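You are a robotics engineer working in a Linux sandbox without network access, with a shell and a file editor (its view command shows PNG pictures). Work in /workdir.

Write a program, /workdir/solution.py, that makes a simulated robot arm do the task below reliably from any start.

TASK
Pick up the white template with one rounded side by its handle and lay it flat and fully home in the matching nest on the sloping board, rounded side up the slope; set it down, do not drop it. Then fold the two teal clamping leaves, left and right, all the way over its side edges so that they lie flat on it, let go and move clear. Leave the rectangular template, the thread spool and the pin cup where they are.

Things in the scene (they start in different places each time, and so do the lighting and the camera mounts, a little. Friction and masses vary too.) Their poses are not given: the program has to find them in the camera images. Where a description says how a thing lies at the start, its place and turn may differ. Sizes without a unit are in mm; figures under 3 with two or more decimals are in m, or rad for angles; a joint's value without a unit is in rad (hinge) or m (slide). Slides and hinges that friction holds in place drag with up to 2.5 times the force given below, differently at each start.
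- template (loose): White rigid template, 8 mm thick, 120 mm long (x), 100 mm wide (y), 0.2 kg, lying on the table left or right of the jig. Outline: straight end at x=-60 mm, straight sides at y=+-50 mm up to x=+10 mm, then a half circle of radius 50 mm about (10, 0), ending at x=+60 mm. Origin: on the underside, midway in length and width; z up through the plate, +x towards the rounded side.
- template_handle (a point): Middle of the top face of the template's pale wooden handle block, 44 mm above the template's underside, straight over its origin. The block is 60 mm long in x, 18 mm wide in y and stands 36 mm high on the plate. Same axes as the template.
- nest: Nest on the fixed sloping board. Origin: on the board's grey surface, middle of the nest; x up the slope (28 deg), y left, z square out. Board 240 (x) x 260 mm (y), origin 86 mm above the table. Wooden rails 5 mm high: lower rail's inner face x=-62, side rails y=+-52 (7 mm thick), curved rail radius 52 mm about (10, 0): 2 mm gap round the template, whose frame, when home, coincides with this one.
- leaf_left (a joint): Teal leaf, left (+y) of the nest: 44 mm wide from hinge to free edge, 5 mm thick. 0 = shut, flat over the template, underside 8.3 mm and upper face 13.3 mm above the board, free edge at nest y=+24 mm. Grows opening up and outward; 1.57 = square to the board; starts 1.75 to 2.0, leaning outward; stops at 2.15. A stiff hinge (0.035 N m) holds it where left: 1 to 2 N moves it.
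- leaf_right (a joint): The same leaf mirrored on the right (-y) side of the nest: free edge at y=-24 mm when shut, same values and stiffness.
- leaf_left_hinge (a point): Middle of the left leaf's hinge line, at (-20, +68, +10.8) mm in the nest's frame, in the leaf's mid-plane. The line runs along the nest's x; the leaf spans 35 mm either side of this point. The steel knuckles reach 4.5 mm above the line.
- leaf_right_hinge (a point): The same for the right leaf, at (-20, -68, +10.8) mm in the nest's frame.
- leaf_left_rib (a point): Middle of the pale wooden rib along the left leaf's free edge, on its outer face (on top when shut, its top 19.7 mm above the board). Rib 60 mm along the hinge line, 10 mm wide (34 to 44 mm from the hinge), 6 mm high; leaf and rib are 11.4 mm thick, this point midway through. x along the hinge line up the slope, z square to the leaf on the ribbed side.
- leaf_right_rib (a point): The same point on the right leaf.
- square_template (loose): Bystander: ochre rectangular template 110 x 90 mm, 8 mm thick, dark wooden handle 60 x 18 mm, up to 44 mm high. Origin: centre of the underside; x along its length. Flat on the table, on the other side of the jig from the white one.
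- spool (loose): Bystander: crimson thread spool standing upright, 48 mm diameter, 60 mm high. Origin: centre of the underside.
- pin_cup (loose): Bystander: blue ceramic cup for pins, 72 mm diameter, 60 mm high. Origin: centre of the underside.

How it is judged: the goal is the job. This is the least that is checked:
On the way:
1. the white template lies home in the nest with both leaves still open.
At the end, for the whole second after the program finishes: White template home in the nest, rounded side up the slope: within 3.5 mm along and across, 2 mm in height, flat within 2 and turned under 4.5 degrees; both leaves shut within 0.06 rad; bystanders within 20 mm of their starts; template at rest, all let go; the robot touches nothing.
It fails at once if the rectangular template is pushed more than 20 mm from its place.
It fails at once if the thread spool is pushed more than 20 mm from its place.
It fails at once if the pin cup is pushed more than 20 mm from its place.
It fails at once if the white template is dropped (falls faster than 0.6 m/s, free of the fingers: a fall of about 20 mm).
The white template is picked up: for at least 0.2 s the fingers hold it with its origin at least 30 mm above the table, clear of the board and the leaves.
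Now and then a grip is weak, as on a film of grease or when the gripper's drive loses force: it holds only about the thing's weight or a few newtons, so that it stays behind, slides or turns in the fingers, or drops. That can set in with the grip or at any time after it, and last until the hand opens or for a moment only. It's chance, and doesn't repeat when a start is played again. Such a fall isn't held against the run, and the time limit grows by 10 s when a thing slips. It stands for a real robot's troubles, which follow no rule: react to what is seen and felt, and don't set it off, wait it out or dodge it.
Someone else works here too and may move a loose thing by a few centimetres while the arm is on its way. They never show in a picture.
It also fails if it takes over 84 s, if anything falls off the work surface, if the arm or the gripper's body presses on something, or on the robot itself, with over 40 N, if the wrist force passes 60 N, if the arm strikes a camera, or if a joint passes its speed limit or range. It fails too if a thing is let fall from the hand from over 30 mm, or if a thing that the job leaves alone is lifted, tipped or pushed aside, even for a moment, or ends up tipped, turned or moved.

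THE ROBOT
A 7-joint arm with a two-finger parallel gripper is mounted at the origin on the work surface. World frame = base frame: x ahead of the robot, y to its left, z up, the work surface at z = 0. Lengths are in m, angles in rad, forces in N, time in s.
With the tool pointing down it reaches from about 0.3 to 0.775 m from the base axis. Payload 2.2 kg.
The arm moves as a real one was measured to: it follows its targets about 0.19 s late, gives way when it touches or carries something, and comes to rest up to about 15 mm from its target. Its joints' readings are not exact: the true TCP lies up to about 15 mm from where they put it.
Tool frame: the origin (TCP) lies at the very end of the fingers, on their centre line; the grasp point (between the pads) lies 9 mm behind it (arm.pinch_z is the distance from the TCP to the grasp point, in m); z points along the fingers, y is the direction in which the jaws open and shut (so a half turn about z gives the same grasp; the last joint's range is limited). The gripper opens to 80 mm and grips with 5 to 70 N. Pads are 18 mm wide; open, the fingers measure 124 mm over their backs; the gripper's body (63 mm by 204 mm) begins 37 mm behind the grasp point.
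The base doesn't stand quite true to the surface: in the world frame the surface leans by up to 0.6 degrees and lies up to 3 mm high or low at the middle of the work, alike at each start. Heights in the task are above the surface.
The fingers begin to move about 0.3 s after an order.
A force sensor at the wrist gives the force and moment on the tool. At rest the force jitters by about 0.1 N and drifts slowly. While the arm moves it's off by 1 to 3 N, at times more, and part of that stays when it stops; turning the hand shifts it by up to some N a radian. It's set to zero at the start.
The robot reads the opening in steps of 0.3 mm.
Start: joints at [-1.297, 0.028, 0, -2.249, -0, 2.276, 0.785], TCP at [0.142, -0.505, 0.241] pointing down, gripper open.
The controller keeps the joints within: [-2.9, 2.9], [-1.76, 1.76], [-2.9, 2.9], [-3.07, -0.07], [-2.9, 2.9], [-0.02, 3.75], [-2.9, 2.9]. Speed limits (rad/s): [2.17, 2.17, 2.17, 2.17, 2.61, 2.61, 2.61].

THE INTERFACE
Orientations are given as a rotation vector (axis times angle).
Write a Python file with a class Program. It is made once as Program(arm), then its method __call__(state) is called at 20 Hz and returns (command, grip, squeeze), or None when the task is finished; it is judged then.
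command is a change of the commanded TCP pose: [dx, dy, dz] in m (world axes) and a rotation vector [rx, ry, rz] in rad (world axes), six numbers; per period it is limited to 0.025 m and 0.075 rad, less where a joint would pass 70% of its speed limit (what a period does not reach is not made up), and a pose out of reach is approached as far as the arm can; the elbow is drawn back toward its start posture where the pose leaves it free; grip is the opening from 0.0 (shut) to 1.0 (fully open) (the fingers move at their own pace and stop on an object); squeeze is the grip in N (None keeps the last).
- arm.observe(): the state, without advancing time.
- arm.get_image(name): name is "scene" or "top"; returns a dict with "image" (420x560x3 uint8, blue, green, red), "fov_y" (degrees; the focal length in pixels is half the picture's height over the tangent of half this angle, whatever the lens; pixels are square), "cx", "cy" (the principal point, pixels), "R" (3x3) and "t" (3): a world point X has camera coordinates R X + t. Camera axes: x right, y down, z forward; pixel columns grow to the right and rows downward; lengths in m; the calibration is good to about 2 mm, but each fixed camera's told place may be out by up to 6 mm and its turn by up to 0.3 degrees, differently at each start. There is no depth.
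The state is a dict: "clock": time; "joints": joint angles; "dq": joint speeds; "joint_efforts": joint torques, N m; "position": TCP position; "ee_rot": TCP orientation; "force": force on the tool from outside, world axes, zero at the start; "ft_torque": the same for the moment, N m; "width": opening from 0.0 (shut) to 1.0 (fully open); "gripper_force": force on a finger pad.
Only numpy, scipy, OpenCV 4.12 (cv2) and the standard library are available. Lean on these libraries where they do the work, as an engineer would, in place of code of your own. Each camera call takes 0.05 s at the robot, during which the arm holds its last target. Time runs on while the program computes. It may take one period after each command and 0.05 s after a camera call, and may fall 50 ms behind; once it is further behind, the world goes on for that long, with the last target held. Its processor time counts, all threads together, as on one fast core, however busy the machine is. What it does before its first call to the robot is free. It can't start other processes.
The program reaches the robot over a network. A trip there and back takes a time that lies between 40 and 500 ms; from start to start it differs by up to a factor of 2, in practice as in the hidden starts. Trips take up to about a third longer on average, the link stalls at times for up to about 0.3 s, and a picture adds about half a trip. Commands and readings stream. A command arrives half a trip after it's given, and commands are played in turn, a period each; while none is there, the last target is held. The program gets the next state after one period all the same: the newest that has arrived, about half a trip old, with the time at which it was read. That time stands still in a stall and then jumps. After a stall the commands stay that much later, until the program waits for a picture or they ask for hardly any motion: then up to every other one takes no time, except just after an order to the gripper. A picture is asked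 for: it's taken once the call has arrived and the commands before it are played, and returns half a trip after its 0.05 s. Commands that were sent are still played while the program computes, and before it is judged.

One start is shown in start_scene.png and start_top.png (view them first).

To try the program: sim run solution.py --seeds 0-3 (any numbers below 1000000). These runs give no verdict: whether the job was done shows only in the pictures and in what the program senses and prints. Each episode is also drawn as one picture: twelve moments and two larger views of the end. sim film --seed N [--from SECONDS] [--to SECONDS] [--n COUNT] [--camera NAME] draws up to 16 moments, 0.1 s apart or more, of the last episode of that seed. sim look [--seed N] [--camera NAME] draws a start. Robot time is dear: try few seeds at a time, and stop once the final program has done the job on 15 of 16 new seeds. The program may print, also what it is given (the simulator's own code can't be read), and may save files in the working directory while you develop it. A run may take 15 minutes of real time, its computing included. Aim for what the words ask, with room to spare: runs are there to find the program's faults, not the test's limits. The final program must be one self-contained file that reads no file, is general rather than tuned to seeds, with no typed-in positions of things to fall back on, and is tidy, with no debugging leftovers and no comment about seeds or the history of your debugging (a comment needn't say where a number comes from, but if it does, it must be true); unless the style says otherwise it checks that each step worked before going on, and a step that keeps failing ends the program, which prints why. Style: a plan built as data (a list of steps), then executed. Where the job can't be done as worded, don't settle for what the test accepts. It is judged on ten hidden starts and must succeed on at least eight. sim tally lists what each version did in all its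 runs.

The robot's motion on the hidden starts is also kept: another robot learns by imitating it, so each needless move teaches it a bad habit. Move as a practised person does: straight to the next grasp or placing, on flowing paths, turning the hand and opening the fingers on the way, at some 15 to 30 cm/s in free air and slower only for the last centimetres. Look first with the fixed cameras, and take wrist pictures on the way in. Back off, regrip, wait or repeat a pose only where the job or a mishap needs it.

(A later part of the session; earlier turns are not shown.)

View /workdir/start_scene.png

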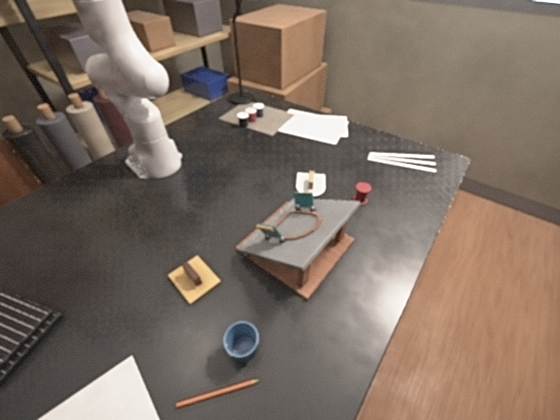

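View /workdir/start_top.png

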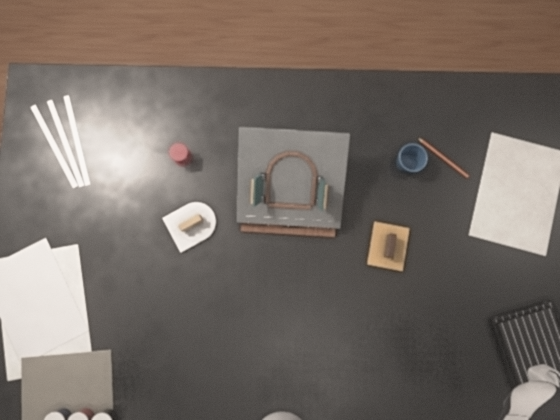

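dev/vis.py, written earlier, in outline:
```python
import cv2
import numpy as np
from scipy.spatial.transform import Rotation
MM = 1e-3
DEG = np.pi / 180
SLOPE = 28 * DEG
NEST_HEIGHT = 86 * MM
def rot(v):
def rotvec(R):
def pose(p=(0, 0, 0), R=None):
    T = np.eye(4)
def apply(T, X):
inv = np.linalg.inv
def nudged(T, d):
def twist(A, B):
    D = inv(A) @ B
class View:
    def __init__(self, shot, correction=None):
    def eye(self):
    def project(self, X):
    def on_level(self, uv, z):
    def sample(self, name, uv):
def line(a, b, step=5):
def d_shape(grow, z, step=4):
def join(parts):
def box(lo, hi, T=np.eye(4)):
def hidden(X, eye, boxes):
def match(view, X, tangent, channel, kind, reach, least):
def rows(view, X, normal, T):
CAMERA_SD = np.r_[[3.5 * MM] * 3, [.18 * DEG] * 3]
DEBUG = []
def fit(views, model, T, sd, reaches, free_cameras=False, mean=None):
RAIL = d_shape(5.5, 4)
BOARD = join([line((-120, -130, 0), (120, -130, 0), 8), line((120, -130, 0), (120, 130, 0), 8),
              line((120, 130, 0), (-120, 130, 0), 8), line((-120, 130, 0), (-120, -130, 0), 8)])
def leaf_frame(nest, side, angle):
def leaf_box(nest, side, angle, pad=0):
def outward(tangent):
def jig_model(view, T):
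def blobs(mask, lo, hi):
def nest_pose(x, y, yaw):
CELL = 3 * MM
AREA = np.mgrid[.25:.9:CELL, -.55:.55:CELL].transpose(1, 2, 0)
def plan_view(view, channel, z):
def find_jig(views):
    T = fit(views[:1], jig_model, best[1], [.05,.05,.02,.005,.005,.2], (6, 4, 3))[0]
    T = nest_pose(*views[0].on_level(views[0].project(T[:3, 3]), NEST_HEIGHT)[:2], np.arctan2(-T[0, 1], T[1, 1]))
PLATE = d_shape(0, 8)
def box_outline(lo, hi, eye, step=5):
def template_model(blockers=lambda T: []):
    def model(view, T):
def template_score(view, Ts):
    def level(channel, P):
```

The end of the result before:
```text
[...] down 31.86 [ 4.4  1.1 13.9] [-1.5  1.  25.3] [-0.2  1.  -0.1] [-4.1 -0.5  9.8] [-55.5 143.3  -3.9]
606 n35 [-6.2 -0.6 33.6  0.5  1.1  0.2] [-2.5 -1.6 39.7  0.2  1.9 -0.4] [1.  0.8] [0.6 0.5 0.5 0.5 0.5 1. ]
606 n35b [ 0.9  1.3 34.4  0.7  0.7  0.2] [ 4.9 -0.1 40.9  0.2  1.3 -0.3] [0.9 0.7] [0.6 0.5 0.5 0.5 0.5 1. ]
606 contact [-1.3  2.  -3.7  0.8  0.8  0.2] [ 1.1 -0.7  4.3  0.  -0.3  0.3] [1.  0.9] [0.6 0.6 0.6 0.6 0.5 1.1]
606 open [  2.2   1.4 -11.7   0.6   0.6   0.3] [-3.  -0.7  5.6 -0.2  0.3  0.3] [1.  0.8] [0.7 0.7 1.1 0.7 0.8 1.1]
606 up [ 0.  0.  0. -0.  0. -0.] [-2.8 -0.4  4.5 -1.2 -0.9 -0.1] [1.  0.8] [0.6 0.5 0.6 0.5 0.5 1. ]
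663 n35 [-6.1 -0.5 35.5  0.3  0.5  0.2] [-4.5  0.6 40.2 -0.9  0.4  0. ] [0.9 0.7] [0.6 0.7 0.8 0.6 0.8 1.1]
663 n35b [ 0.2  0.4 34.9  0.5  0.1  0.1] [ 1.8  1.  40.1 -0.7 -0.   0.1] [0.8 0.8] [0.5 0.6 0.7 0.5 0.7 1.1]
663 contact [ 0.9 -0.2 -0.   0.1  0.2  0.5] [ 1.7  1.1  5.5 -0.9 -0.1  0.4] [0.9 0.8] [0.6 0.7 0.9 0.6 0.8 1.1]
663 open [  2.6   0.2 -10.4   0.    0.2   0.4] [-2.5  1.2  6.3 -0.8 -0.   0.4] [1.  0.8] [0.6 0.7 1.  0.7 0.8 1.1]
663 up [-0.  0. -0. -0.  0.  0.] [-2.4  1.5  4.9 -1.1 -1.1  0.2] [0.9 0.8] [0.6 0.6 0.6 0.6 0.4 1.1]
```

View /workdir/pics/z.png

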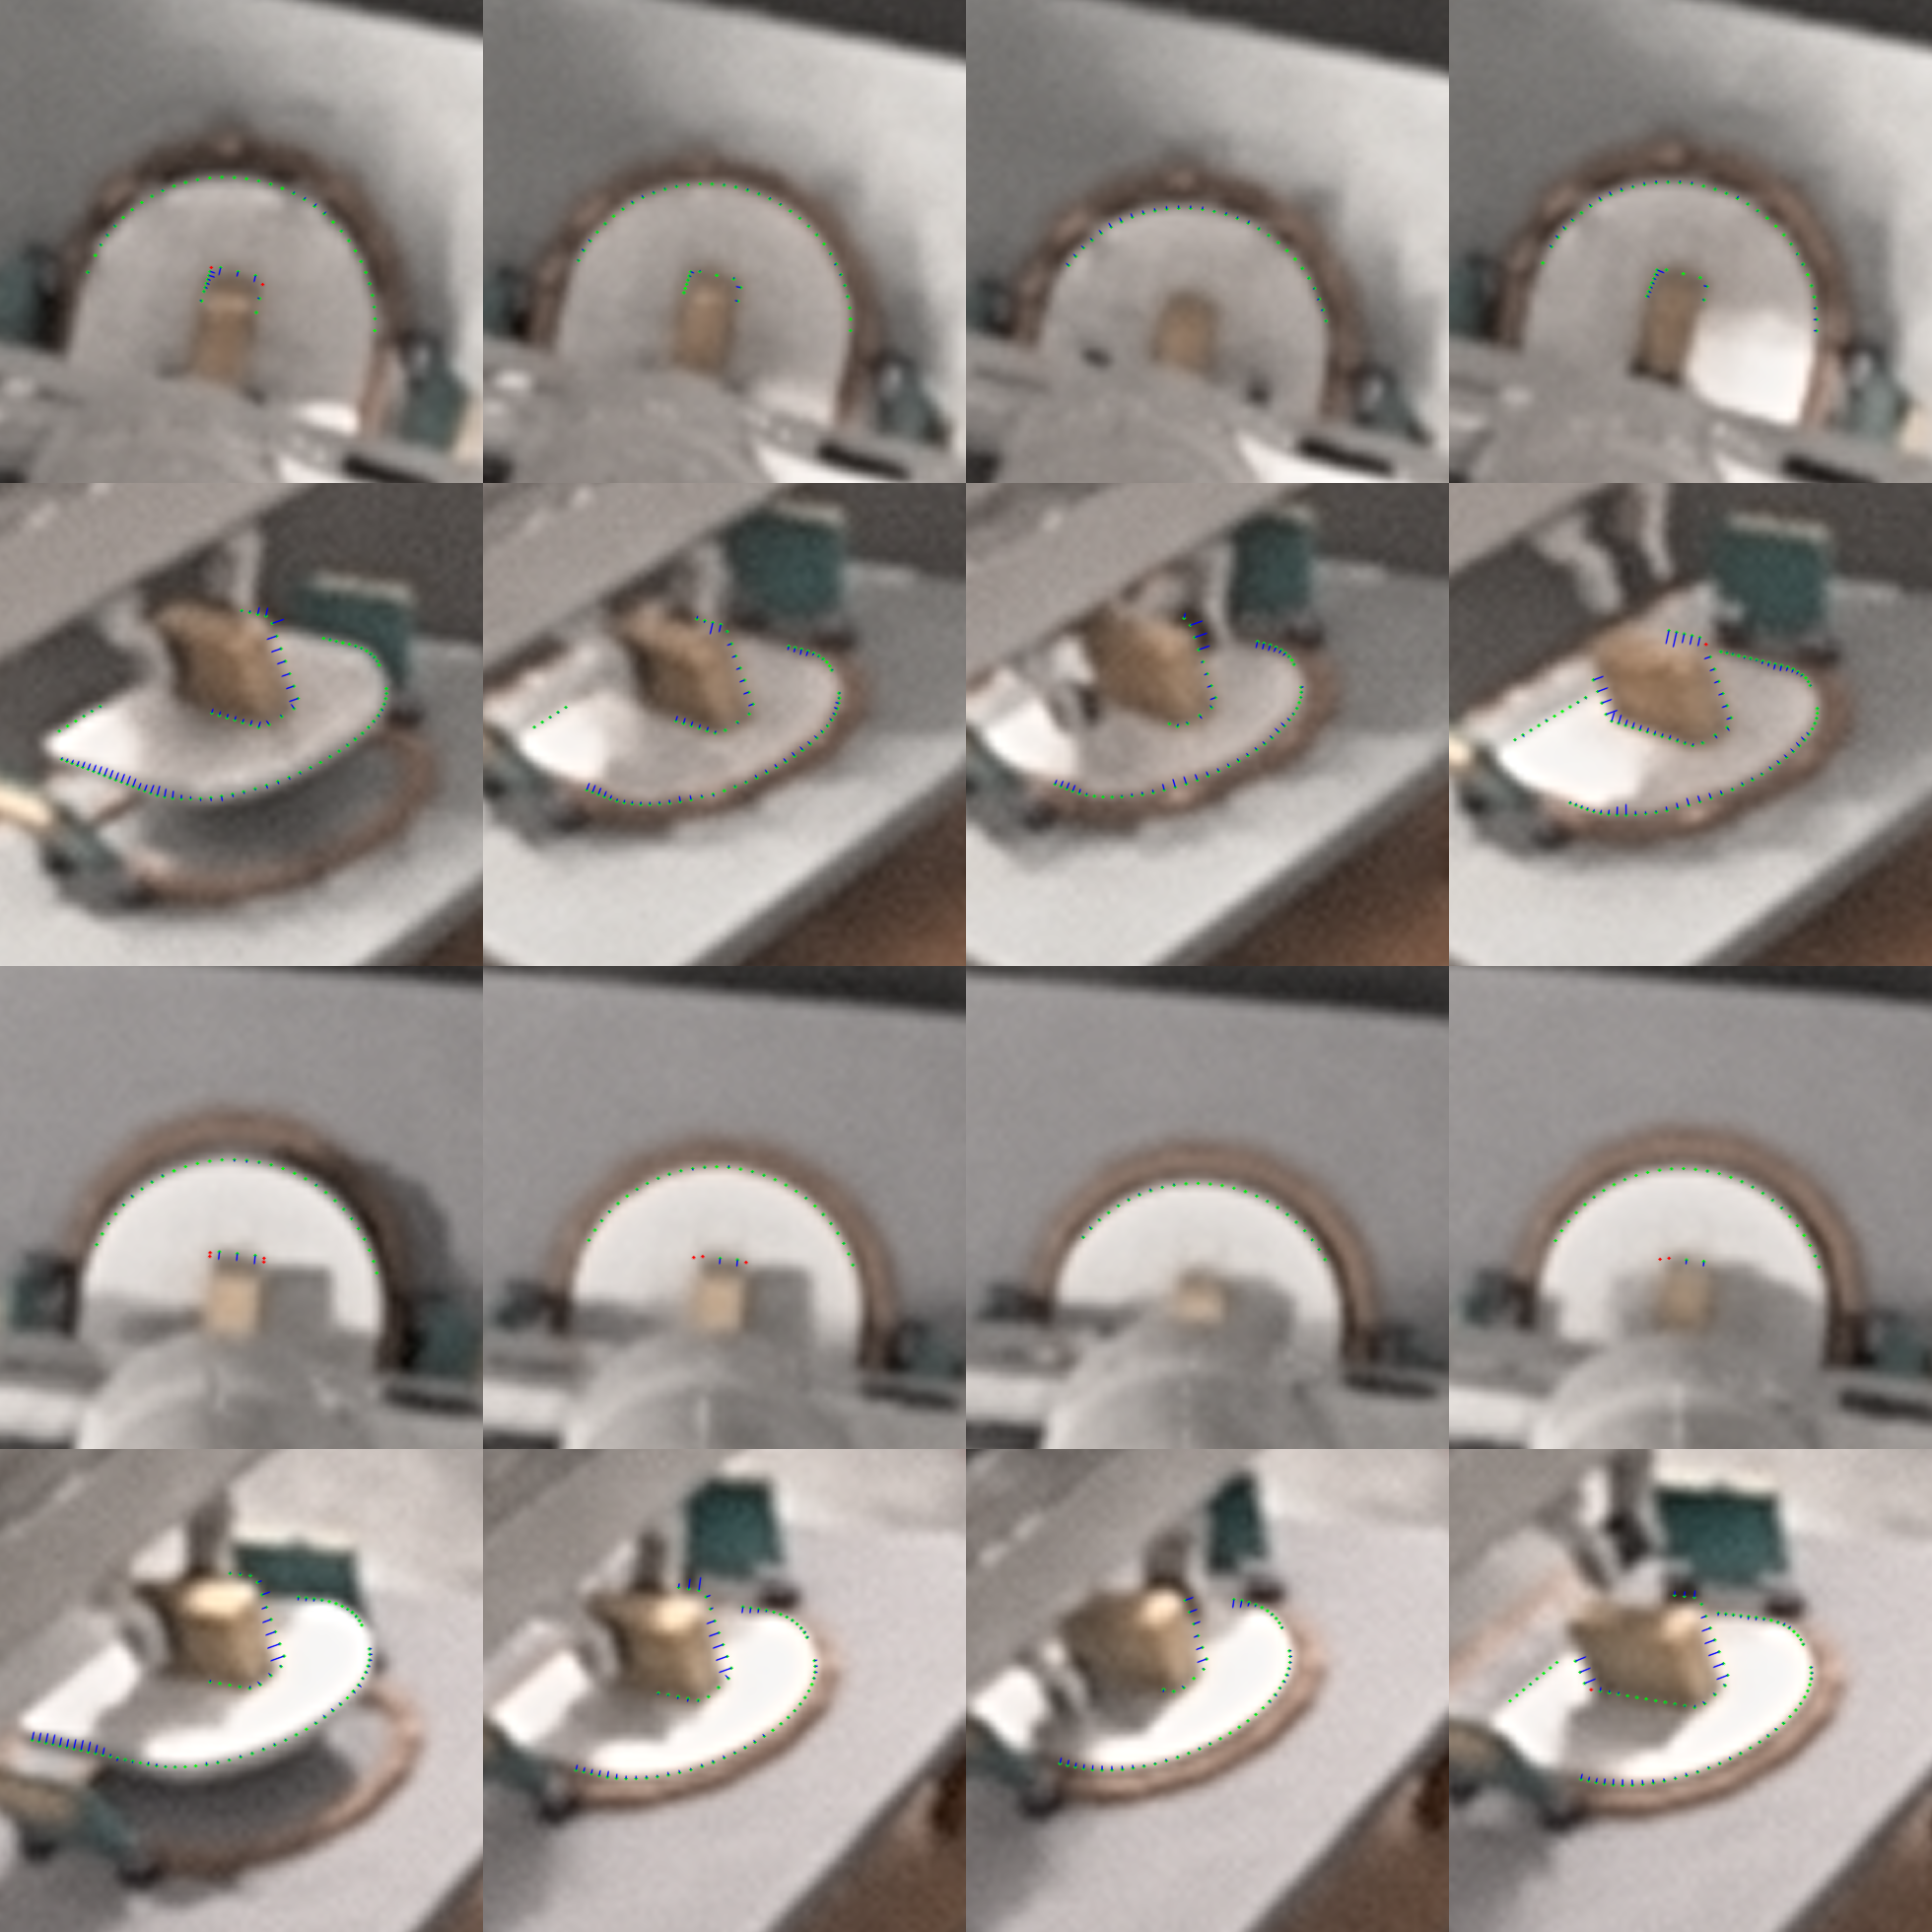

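```bash
cd /workdir; cat > dev/ident.py <<'E'
import sys,pickle; sys.path.insert(0,'dev')
from vis import *
from scipy.optimize import least_squares
from scipy.signal import lfilter
np.set_printoptions(precision=2,suppress=True,linewidth=200)
DH=[(0,.333,0),(0,0,-1),(0,.316,1),(.0825,0,1),(-.0825,.384,-1),(0,0,1),(.088,0,1)]
def fk(q):
    T=np.eye(4); F=[]
    for (a,d,al),x in zip(DH,q):
        T=T@pose((a,0,0),rot((al*np.pi/2,0,0)))@pose((0,0,d),rot((0,0,x))); F.append(T)
    E=T@pose((0,0,.2192),rot((0,0,-np.pi/4)))
    return E,np.array([np.r_[np.cross(f[:3,2],E[:3,3]-f[:3,3]),f[:3,2]] for f in F]).T
D=[]
for f in('606','663'):
    log,shots,N,P=pickle.load(open(f'data/probe_{f}.pkl','rb'))
    t=np.array([l[1]['clock'] for l in log])
    tags=[l[0] for l in log]
    # insert held ticks for picture pauses
    q=np.array([l[1]['joints'] for l in log]); E,J=zip(*[fk(x) for x in q]); J=np.array(J)
    print('fk',np.abs(np.array([e[:3,3]-l[1]['position'] for e,l in zip(E,log)])).max()*1e3, rotvec(E[100][:3,:3].T@rot(log[100][1]['ee_rot'])))
    e=np.array([np.r_[l[1]['position']-l[2][:3,3],rotvec(rot(l[1]['ee_rot'])@l[2][:3,:3].T)] for l in log])
    dc=np.array([np.zeros(6)]+[np.r_[b[2][:3,3]-a[2][:3,3],rotvec(b[2][:3,:3]@a[2][:3,:3].T)] for a,b in zip(log,log[1:])])
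    dq=np.array([np.linalg.pinv(j)@d for j,d in zip(J,dc)])
    held=np.array([l[1]['width']<.3 and l[1]['width']>.1 and l[0]!='h26' for l in log])
    ok=np.array([abs(l[1]['force']).max()<3.8 and l[0] not in('contact','open','up') for l in log])
    D.append((J,e,dc,dq,held,ok))
def model(p,k,parts=False):
    J,e,dc,dq,held,ok=D[k]; n=len(e); i=np.arange(n)
    d=p[k]; a=np.exp(-1/p[2])
    def lag(x): 
        x=np.array([np.interp(i-d,i,c) for c in x.T]).T; return lfilter([1-a],[1,-a],x,axis=0)
    C=np.cumsum(dc,0); base=lag(C)-C
    s=np.zeros(7); S=[]
    for v in dq: s=np.clip(s+v/p[3],-1,1); S.append(s)
    Kx=np.r_[[p[4]]*3,[p[5]]*3]; K=np.einsum('nij,i,nik->njk',J,Kx,J)+np.diag(p[6]*np.array([40,30,50,25,35,25,10]))
    tau=-lag(np.array(S))*p[7:14]+p[14:21]-2*J[:,2]*held[:,None]
    fr=np.einsum('nij,nj->ni',J,np.linalg.solve(K,tau[...,None])[...,0])
    W=np.r_[[1e3]*3,[150]*3]
    if parts: return ((e-base)*W)[ok],((e-base-fr)*W)[ok]
    return ((e-base-fr)*W)[ok].ravel()
p0=np.r_[3,3,3,.01,750,15,1,[1]*4,.4,.4,.3,[0]*7]
r=least_squares(lambda p:np.r_[model(p,0),model(p,1),p[14:]*3],p0,x_scale=np.abs(p0)+.01,loss='soft_l1',max_nfev=30)
print(r.x[:7]*[1,1,1,1000,1,1,1],r.x[7:14],r.x[14:])
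for k in(0,1):
    a,b=model(r.x,k,True); print(np.sqrt((a**2).mean(0)),np.sqrt((b**2).mean(0)),abs(b).max(0))
E
python3 dev/ident.py
```

```text
fk 7.424616477180734e-13 [ 0. -0.  0.]
fk 6.106226635438361e-13 [ 0. -0.  0.]
[  6.68   6.72   0.17  12.4  328.02  -4.22   1.52] [-0.21  0.81 -0.78  1.03  0.14  0.72  0.02] [-0.    0.01 -0.    0.01 -0.   -0.    0.  ]
[5.07 2.7  4.74 1.49 2.48 1.39] [2.82 1.81 2.67 1.   1.27 0.8 ] [10.35  6.57  9.89  4.32  4.66  2.34]
[4.85 2.67 3.11 0.93 2.07 0.77] [2.11 1.47 1.55 1.03 0.85 0.68] [10.12  6.02  8.48  3.4   2.26  2.38]
```

```bash
cd /workdir; python3 - <<'E'
s=open('dev/ident.py').read()
s=s.replace("D.append((J,e,dc,dq,held,ok))","D.append((J,e,dc,dq,held,ok,t))")
s=s[:s.index('def model')]+'''
def model(p,k,mode,parts=False):
    J,e,dc,dq,held,ok,t=D[k]; tc=np.r_[t[1:]-.05,t[-1]]+np.arange(len(t))*1e-6; g=np.arange(0,t[-1]+1,.025)
    def lag(x,tau):
        a=np.exp(-.025/tau)
        x=np.array([np.interp(g,tc,c) for c in x.T]).T; x=lfilter([1-a],[1,-a],x,axis=0)
        return np.array([np.interp(t-p[k],g,c) for c in x.T]).T
    C=np.cumsum(dc,0); base=lag(C,p[2])-C
    Kx=np.r_[[p[4]]*3,[p[5]]*3]; K=np.einsum('nij,i,nik->njk',J,Kx,J)+np.diag(p[6]*np.array([40,30,50,25,35,25,10]))
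    f=p[7:14]; tau=np.zeros(7); S=[]
    for v,Kk in zip(dq,K):
        if mode==0: tau=np.clip(tau+v/p[3]*f,-f,f)
        else: tau=np.clip(tau+np.diag(Kk)*v*p[3]*100,-f,f)
        S.append(tau)
    tau=-lag(np.array(S),p[14])-2*J[:,2]*held[:,None]
    fr=np.einsum('nij,nj->ni',J,np.linalg.solve(K,tau[...,None])[...,0])
    W=np.r_[[1e3]*3,[150]*3]
    if parts: return ((e-base)*W)[ok],((e-base-fr)*W)[ok]
    return ((e-base-fr)*W)[ok].ravel()
for mode in(0,1):
  p0=np.r_[.15,.15,.12,.01,750,15,1,[1]*4,.4,.4,.3,.1]
  r=least_squares(lambda p:np.r_[model(p,0,mode),model(p,1,mode)],p0,x_scale=p0,bounds=(p0*.02,p0*20),loss='soft_l1',max_nfev=40)
  print(r.x[:7]*[1,1,1,1000,1,1,1],r.x[7:])
  for k in(0,1):
    a,b=model(r.x,k,mode,True); print(np.sqrt((a**2).mean(0)),np.sqrt((b**2).mean(0)),abs(b).max(0))
'''
open('dev/ident.py','w').write(s)
E
python3 dev/ident.py
```

```text
fk 7.424616477180734e-13 [ 0. -0.  0.]
fk 6.106226635438361e-13 [ 0. -0.  0.]
[  0.3    0.3    0.03  12.4  306.16   1.53   1.52] [0.12 0.82 0.02 1.   0.16 0.83 0.06 0.04]
[5.04 2.7  4.8  1.49 2.49 1.33] [3.03 1.72 2.77 1.03 1.32 1.07] [10.84  5.86 10.35  4.77  4.9   3.11]
[4.88 2.55 3.37 0.92 2.1  0.67] [2.03 1.49 1.59 0.97 0.86 0.64] [9.81 5.61 6.84 3.14 1.96 1.76]
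[  0.31   0.31   0.03   5.17 327.83   3.31   1.19] [0.06 0.72 0.02 0.84 0.13 0.79 0.05 0.03]
[5.04 2.7  4.81 1.49 2.49 1.33] [2.95 1.74 2.7  1.06 0.92 1.07] [10.7   5.99  9.86  5.03  4.96  3.21]
[4.89 2.54 3.38 0.93 2.1  0.67] [2.01 1.45 1.71 0.93 0.77 0.65] [9.65 5.17 6.61 2.68 1.92 1.88]
```

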